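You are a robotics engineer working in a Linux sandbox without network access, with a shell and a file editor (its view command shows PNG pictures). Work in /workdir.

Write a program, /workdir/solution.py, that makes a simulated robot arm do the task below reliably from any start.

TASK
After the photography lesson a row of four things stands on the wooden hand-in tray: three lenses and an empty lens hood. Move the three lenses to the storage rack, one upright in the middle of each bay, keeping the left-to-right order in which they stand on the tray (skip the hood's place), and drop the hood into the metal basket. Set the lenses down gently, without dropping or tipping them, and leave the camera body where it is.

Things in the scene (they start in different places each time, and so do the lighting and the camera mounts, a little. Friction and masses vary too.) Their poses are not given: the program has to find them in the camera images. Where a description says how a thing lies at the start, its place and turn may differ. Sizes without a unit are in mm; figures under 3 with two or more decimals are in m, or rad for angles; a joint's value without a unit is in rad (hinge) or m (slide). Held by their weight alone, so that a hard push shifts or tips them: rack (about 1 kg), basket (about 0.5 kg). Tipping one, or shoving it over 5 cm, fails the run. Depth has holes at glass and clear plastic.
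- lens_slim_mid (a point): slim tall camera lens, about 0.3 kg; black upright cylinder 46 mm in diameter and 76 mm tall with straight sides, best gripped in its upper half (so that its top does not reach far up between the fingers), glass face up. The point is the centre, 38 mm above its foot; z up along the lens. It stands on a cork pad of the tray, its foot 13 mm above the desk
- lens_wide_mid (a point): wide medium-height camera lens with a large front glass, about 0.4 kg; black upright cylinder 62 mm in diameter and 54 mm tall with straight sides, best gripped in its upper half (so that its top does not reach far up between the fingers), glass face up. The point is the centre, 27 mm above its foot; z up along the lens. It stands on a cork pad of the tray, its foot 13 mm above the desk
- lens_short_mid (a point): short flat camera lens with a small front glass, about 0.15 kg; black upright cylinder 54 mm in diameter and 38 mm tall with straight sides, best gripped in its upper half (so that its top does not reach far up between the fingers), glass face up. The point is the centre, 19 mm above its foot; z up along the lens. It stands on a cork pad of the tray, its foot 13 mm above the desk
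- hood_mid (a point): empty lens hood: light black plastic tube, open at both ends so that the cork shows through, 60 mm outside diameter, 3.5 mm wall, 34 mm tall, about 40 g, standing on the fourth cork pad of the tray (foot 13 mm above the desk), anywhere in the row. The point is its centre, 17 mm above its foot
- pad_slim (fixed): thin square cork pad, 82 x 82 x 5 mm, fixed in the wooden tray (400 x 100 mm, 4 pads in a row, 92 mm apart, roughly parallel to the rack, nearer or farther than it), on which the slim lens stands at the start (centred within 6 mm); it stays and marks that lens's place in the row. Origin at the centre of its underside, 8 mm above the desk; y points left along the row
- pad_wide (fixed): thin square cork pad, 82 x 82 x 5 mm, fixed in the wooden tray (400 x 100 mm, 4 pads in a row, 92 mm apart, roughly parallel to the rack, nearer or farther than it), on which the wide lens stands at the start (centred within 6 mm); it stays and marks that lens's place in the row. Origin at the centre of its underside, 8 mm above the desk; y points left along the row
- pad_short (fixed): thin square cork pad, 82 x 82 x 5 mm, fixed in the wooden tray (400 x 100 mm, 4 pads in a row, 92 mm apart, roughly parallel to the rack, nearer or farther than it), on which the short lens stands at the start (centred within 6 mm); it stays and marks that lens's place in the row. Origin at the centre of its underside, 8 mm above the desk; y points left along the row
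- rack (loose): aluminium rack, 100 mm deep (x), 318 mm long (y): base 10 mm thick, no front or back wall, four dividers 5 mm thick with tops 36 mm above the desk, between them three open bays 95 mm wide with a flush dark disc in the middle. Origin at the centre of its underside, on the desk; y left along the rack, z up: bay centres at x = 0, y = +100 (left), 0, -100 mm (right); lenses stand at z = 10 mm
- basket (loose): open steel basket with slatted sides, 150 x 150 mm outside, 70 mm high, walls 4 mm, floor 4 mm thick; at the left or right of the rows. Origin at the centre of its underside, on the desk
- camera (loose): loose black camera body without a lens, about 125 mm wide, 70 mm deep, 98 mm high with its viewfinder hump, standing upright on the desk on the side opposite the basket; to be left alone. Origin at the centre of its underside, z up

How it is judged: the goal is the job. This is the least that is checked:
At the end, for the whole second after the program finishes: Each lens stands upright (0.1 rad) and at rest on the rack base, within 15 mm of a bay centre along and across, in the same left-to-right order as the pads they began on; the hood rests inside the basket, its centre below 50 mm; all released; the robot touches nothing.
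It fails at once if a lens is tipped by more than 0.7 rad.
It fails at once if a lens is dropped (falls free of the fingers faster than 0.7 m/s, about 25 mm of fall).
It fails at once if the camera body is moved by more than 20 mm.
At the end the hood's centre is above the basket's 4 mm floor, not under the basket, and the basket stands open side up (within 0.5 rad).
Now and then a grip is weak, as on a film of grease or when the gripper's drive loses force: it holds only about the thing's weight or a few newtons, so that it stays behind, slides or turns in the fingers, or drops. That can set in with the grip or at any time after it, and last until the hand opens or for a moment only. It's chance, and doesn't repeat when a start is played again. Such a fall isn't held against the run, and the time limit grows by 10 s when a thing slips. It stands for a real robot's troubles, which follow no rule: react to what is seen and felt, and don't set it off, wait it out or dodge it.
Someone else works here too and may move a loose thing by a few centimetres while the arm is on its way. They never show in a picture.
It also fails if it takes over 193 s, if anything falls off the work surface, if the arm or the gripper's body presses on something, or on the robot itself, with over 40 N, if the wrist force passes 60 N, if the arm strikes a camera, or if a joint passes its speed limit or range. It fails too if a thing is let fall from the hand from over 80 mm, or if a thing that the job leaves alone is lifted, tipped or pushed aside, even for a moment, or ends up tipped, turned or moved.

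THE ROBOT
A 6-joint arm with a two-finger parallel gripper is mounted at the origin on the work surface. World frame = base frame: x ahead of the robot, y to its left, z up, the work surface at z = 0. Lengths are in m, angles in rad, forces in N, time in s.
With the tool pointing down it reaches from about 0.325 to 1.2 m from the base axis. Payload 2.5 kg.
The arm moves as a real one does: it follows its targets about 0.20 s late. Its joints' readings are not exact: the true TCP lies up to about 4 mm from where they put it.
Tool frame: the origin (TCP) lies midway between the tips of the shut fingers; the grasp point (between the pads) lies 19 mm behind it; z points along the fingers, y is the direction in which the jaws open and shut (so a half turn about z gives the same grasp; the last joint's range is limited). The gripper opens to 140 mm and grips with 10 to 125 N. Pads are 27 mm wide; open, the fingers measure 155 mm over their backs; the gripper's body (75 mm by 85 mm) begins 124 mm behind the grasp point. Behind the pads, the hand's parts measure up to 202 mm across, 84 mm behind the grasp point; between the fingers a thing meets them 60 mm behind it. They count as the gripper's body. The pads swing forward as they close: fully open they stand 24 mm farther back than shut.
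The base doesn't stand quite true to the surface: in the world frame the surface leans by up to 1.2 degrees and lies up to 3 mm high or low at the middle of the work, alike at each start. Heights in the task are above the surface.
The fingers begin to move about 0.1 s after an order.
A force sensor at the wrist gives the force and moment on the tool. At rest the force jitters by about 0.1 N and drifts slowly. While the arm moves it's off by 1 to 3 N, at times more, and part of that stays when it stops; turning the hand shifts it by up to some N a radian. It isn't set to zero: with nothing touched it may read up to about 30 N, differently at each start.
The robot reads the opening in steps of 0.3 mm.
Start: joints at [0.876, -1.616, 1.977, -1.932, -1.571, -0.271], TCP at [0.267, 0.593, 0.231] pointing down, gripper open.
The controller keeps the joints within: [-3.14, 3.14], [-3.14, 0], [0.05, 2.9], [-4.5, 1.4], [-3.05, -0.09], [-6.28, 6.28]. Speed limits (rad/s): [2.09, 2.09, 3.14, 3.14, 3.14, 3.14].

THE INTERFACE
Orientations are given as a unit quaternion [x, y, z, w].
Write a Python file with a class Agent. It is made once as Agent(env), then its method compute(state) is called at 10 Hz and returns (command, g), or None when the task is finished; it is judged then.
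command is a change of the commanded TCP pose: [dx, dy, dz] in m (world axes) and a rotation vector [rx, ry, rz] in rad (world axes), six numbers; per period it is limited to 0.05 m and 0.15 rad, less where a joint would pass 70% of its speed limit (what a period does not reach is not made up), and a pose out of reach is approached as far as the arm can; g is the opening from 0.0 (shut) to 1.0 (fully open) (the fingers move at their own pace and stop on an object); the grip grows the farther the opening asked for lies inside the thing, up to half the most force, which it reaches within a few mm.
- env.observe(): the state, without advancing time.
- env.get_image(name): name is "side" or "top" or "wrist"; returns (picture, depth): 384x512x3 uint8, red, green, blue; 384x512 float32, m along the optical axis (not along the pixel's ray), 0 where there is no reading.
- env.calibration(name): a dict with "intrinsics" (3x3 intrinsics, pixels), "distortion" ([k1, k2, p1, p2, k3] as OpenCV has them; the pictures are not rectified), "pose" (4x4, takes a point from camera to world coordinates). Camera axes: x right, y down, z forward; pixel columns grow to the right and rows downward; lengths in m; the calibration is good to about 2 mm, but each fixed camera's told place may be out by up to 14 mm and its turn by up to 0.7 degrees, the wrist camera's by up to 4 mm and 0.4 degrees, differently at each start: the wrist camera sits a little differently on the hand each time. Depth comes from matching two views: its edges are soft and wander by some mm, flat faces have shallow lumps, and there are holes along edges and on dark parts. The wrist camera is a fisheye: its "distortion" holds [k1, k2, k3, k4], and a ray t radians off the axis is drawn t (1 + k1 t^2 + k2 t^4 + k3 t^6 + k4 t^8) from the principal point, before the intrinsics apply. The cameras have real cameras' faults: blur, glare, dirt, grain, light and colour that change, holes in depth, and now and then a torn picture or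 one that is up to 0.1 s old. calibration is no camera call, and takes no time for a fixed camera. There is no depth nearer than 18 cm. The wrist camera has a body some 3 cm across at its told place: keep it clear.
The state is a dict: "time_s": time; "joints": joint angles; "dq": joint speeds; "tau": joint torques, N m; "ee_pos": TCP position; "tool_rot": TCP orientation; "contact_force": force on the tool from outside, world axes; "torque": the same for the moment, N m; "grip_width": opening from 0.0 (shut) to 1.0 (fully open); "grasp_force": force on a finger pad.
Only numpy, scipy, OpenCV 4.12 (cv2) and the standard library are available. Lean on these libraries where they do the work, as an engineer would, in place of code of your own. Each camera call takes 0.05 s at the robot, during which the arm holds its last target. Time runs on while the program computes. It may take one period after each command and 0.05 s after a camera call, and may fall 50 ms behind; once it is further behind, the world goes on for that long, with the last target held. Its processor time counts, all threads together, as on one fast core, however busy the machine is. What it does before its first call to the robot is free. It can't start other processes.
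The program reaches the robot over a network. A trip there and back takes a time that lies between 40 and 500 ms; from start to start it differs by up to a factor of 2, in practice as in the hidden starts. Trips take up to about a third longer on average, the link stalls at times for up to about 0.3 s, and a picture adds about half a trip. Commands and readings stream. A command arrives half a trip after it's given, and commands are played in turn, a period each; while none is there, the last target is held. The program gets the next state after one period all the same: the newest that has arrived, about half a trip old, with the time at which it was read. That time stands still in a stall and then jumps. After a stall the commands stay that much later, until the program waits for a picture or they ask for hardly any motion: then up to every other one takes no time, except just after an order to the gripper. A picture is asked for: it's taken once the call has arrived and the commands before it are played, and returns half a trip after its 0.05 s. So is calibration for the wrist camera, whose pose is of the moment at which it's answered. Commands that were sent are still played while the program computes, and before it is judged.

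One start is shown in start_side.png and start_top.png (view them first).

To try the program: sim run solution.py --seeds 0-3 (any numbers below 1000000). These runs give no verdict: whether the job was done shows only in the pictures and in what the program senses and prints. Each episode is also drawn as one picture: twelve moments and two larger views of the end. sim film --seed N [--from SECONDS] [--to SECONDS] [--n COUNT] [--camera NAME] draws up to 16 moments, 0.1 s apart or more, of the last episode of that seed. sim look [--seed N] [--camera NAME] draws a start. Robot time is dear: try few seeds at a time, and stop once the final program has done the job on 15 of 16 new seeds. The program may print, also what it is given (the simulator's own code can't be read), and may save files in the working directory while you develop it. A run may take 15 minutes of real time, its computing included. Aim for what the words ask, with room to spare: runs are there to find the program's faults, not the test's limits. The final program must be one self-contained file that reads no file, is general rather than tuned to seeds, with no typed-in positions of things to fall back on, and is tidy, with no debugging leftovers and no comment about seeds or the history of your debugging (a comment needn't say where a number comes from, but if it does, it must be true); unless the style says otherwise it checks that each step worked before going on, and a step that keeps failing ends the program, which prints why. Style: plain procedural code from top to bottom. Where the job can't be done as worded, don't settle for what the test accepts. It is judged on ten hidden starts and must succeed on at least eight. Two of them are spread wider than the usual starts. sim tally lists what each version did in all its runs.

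View /workdir/start_side.png

View /workdir/start_top.png

```bash
cd /workdir; ls -la; sim --help; sim run --help; sim look --help; sim film --help; nproc; python3 -V
```

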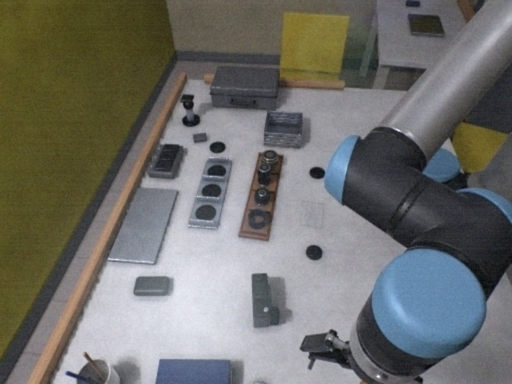

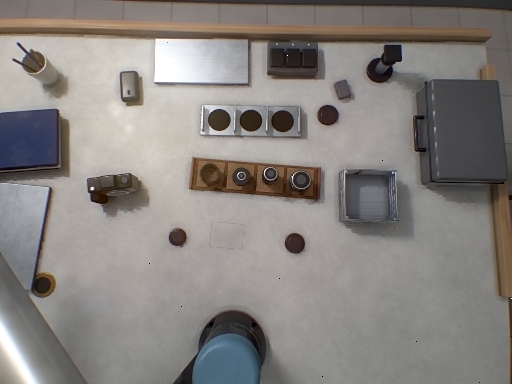

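```text
total 508
drwxr-xr-x  3 agent agent   4096 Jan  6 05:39 .
drwxr-xr-x 23 root  root    4096 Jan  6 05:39 ..
drwxr-xr-x  2 agent agent   4096 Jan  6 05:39 pics
-rw-r--r--  1 agent agent 285381 Jan  1  1970 start_side.png
-rw-r--r--  1 agent agent 219809 Jan  1  1970 start_top.png
usage: sim [-h] {run,look,film,tally} ...

positional arguments:
  {run,look,film,tally}

options:
  -h, --help            show this help message and exit
usage: sim run [-h] [--seeds SEEDS] [--film] program

positional arguments:
  program

options:
  -h, --help     show this help message and exit
  --seeds SEEDS
  --film
usage: sim look [-h] [--seed SEED] [--camera CAMERA]

options:
  -h, --help       show this help message and exit
  --seed SEED
  --camera CAMERA
usage: sim film [-h] [--seed SEED] [--from START] [--to STOP] [--n N]
                [--camera CAMERA]

options:
  -h, --help       show this help message and exit
  --seed SEED
  --from START
  --to STOP
  --n N
  --camera CAMERA
4
Python 3.13.15
```

```bash
cd /workdir; mkdir -p data; cat > cap.py <<'E'
import numpy as np, pickle, time
class Agent:
    def __init__(s, env):
        s.env=env
    def compute(s, st):
        d={'state':st}
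        for n in ['top','side','wrist']:
            d[n]=[s.env.get_image(n) for _ in range(3 if n=='top' else 1)]
            d[n+'_cal']=s.env.calibration(n)
            print(n, s.env.observe()['time_s'])
        fn='data/s_%d.pkl'%(time.time()*1000)
        print(fn, st, d['top_cal'], d['wrist_cal'], d['side_cal'])
        pickle.dump(d,open(fn,'wb'))
        return None
E
time sim run cap.py --seeds 0-1; ls data pics
```

```text
seed 0: ran (4.32 s)
  peaks (forces smoothed over 0.04 s; joint_speed as a share of its limit): {'wrist_N': 0.04, 'joint_speed': 0.0}
  printed:
    top 1.4833
    side 2.0
    wrist 2.8667
    data/s_1799214491168.pkl {'time_s': 0.0, 'joints': array([ 0.87598877, -1.61630615,  1.97742156, -1.93189581, -1.57079914,
           -0.27102953]), 'dq': array([ 0.00024708, -0.00025297, -0.00041039, -0.00024182, -0.00067991,
            0.00015863]), 'tau': array([-9.97109995e-01, -3.90169442e+01, -4.48236573e+01, -4.28416431e+00,
           -3.09601040e-02,  1.92898132e-03]), 'ee_pos': array([0.26730521, 0.59249359, 0.23120286]), 'tool_rot': array([ 8.40002145e-01,  5.42583078e-01, -7.18275291e-06,  3.71657733e-06]), 'contact_force': array([  3.58450685,   6.68710732, -11.18799856]), 'torque': array([ 0.15823526, -0.20703461, -0.07212483]), 'grasp_force': 0.0, 'grip_width': 0.9991142857142856} {'intrinsics': array([[388. ,   0. , 248.3],
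           [  0. , 388. , 175.1],
           [  0. ,   0. ,   1. ]]), 'distortion': array([ 0.16, -0.22,  0.  ,  0.  ,  0.  ]), 'pose': array([[-0.03165386, -0.98261879,  0.18291624,  0.305307  ],
           [-0.99949114,  0.03183975, -0.00192118, -0.02983524],
           [-0.00393622, -0.18288397, -0.98312662,  1.18465066],
           [ 0.        ,  0.        ,  0.        ,  1.        ]])} {'intrinsics': array([[138.37333333,   0.        , 255.5       ],
           [  0.        , 138.37333333, 191.5       ],
           [  0.        ,   0.        ,   1.        ]]), 'distortion': array([ 0.1158, -0.0274,  0.    ,  0.    ]), 'pose': array([[ 9.11708829e-01, -4.02508864e-01, -8.23020383e-02,
             2.83223566e-01],
           [-4.10836449e-01, -8.93543655e-01, -1.81088789e-01,
             6.57163022e-01],
           [-6.50621354e-04,  1.98912925e-01, -9.80016951e-01,
             4.56120538e-01],
           [ 0.00000000e+00,  0.00000000e+00,  0.00000000e+00,
             1.00000000e+00]])} {'intrinsics': array([[340.928,   0.   , 255.5  ],
           [  0.   , 340.928, 191.5  ],
           [  0.   ,   0.   ,   1.   ]]), 'distortion': array([-0.05,  0.06,  0.  ,  0.  ,  0.  ]), 'pose': array([[-0.98889043, -0.13251301,  0.06734993,  0.43184114],
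           [-0.14368177,  0.73600074, -0.6615576 ,  0.72729109],
           [ 0.03809538, -0.66388494, -0.74686379,  0.90242945],
           [ 0.        ,  0.        ,  0.        ,  1.        ]])}
seed 1: ran (4.26 s)
  peaks (forces smoothed over 0.04 s; joint_speed as a share of its limit): {'wrist_N': 0.04, 'joint_speed': 0.0}
  printed:
    top 1.45
    side 2.0
    wrist 2.8167
    data/s_1799214491006.pkl {'time_s': 0.0, 'joints': array([ 0.87600249, -1.61629358,  1.97740243, -1.93190945, -1.57079527,
           -0.27099326]), 'dq': array([-1.98687891e-04,  6.12622591e-05, -3.15316888e-04, -3.65456568e-07,
            5.60512322e-04,  7.21081630e-04]), 'tau': array([-9.96098503e-01, -3.90230607e+01, -4.48213487e+01, -4.28347161e+00,
           -2.58057647e-02,  4.40686065e-03]), 'ee_pos': array([0.26730645, 0.59251067, 0.23120914]), 'tool_rot': array([ 8.40008265e-01,  5.42573604e-01,  1.88408344e-06, -1.14166104e-06]), 'contact_force': array([ 0.93992648, -6.51926226, -2.88886868]), 'torque': array([-0.0613688 ,  0.03247572, -0.0796607 ]), 'grasp_force': 0.0, 'grip_width': 0.9991142857142856} {'intrinsics': array([[388. ,   0. , 248.3],
           [  0. , 388. , 175.1],
           [  0. ,   0. ,   1. ]]), 'distortion': array([ 0.16, -0.22,  0.  ,  0.  ,  0.  ]), 'pose': array([[-0.04049103, -0.98065195,  0.19152608,  0.27819314],
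           [-0.99905696,  0.04274216,  0.00763515, -0.01626875],
           [-0.01567367, -0.19103631, -0.98145783,  1.19990269],
           [ 0.        ,  0.        ,  0.        ,  1.        ]])} {'intrinsics': array([[138.37333333,   0.        , 255.5       ],
           [  0.        , 138.37333333, 191.5       ],
           [  0.        ,   0.        ,   1.        ]]), 'distortion': array([ 0.1158, -0.0274,  0.    ,  0.    ]), 'pose': array([[ 9.11708915e-01, -4.02508645e-01, -8.23021572e-02,
             2.83227231e-01],
           [-4.10836258e-01, -8.93543723e-01, -1.81088885e-01,
             6.57160749e-01],
           [-6.50734234e-04,  1.98913061e-01, -9.80016924e-01,
             4.56123176e-01],
           [ 0.00000000e+00,  0.00000000e+00,  0.00000000e+00,
             1.00000000e+00]])} {'intrinsics': array([[340.928,   0.   , 255.5  ],
           [  0.   , 340.928, 191.5  ],
           [  0.   ,   0.   ,   1.   ]]), 'distortion': array([-0.05,  0.06,  0.  ,  0.  ,  0.  ]), 'pose': array([[-0.99448902, -0.08320858,  0.06378026,  0.43192528],
           [-0.10456823,  0.74340291, -0.6606191 ,  0.74076175],
           [ 0.00755475, -0.66364783, -0.748007  ,  0.91783375],
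           [ 0.        ,  0.        ,  0.        ,  1.        ]])}
2 run
data:
s_1799214491006.pkl
s_1799214491168.pkl

pics:

real	0m10.221s
user	0m0.035s
sys	0m0.016s
```

```bash
cd /workdir; for s in 1 2 3 4 5 6 7 8 9; do sim look --seed $s --camera top; done; sim look --seed 1 --camera wrist; ls . pics
```

```text
picture: /workdir/pics/look_1.png
picture: /workdir/pics/look_2.png
picture: /workdir/pics/look_3.png
picture: /workdir/pics/look_4.png
picture: /workdir/pics/look_5.png
picture: /workdir/pics/look_6.png
picture: /workdir/pics/look_7.png
picture: /workdir/pics/look_8.png
picture: /workdir/pics/look_9.png
picture: /workdir/pics/look_10.png
.:
cap.py
data
pics
start_side.png
start_top.png

pics:
look_1.png
look_10.png
look_2.png
look_3.png
look_4.png
look_5.png
look_6.png
look_7.png
look_8.png
look_9.png
```

```bash
cd /workdir; python3 -c "
import cv2,numpy as np
im=[cv2.imread(f'pics/look_{i}.png') for i in range(1,10)]
print(im[0].shape)
cv2.imwrite('m.png',np.vstack([np.hstack(im[i:i+3]) for i in (0,3,6)]))"
```

View /workdir/m.png

View /workdir/pics/look_10.png

```text
(384, 512, 3)
```

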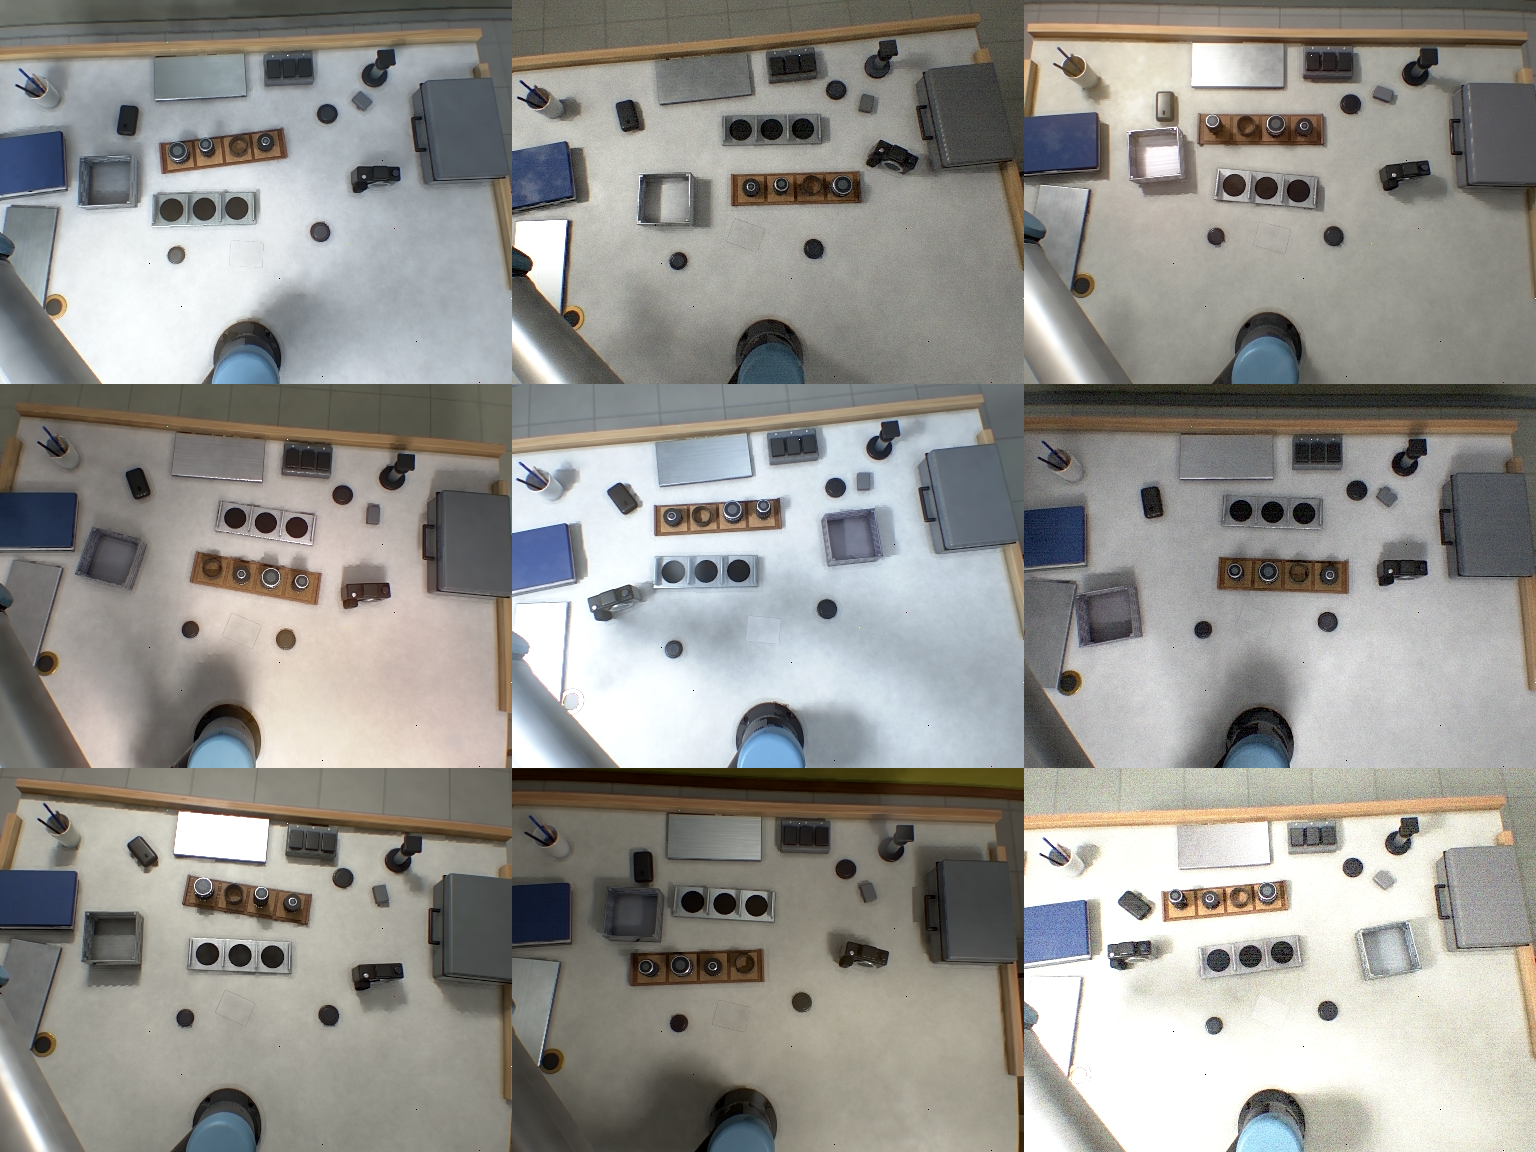

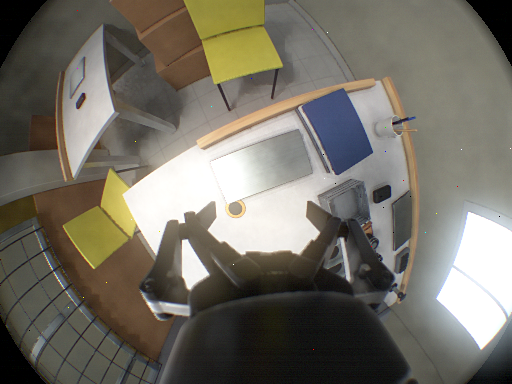

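```bash
cd /workdir; cat > v1.py <<'E'
import pickle,glob,numpy as np,cv2
from scipy.spatial.transform import Rotation as R
out=[]
for f in sorted(glob.glob('data/s_*.pkl')):
    d=pickle.load(open(f,'rb'))
    row=[]
    for n in ['top','wrist']:
        c=d[n+'_cal']; im,dep=d[n][0]
        uv=np.stack(np.meshgrid(np.arange(512.),np.arange(384.)),-1).reshape(-1,1,2)
        r=(cv2.fisheye.undistortPoints if n=='wrist' else cv2.undistortPoints)(uv,c['intrinsics'],c['distortion']).reshape(384,512,2)
        P=np.dstack([r*dep[...,None],dep])@c['pose'][:3,:3].T+c['pose'][:3,3]
        v=cv2.applyColorMap(np.clip((P[...,2]+.03)/.13*255,0,255).astype('u1'),cv2.COLORMAP_TURBO); v[dep==0]=0
        row.append(cv2.resize(v,None,fx=1.7,fy=1.7,interpolation=cv2.INTER_NEAREST))
    out.append(np.hstack(row))
    s=d['state'];T=np.eye(4);T[:3,:3]=R.from_quat(s['tool_rot']).as_matrix();T[:3,3]=s['ee_pos']
    print(np.round(np.linalg.inv(T)@d['wrist_cal']['pose'],4)); print(T)
cv2.imwrite('m.png',np.vstack(out))
E
python3 v1.py
```

View /workdir/m.png

```text
[[ 4.000e-04 -9.800e-01 -1.989e-01  6.550e-02]
 [ 1.000e+00  6.000e-04 -6.000e-04 -1.210e-02]
 [ 7.000e-04 -1.989e-01  9.800e-01 -2.249e-01]
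 [ 0.000e+00  0.000e+00  0.000e+00  1.000e+00]]
[[ 4.11227769e-01  9.11532623e-01  1.92642104e-06  2.67306454e-01]
 [ 9.11532622e-01 -4.11227769e-01  3.96251730e-06  5.92510669e-01]
 [ 4.40416161e-06  1.26498473e-07 -1.00000000e+00  2.31209138e-01]
 [ 0.00000000e+00  0.00000000e+00  0.00000000e+00  1.00000000e+00]]
[[ 4.000e-04 -9.800e-01 -1.989e-01  6.550e-02]
 [ 1.000e+00  5.000e-04 -6.000e-04 -1.210e-02]
 [ 6.000e-04 -1.989e-01  9.800e-01 -2.249e-01]
 [ 0.000e+00  0.000e+00  0.000e+00  1.000e+00]]
[[ 4.11207208e-01  9.11541898e-01 -8.03395177e-06  2.67305215e-01]
 [ 9.11541898e-01 -4.11207208e-01 -1.40383462e-05  5.92493588e-01]
 [-1.61001596e-05 -1.55061450e-06 -1.00000000e+00  2.31202860e-01]
 [ 0.00000000e+00  0.00000000e+00  0.00000000e+00  1.00000000e+00]]
```

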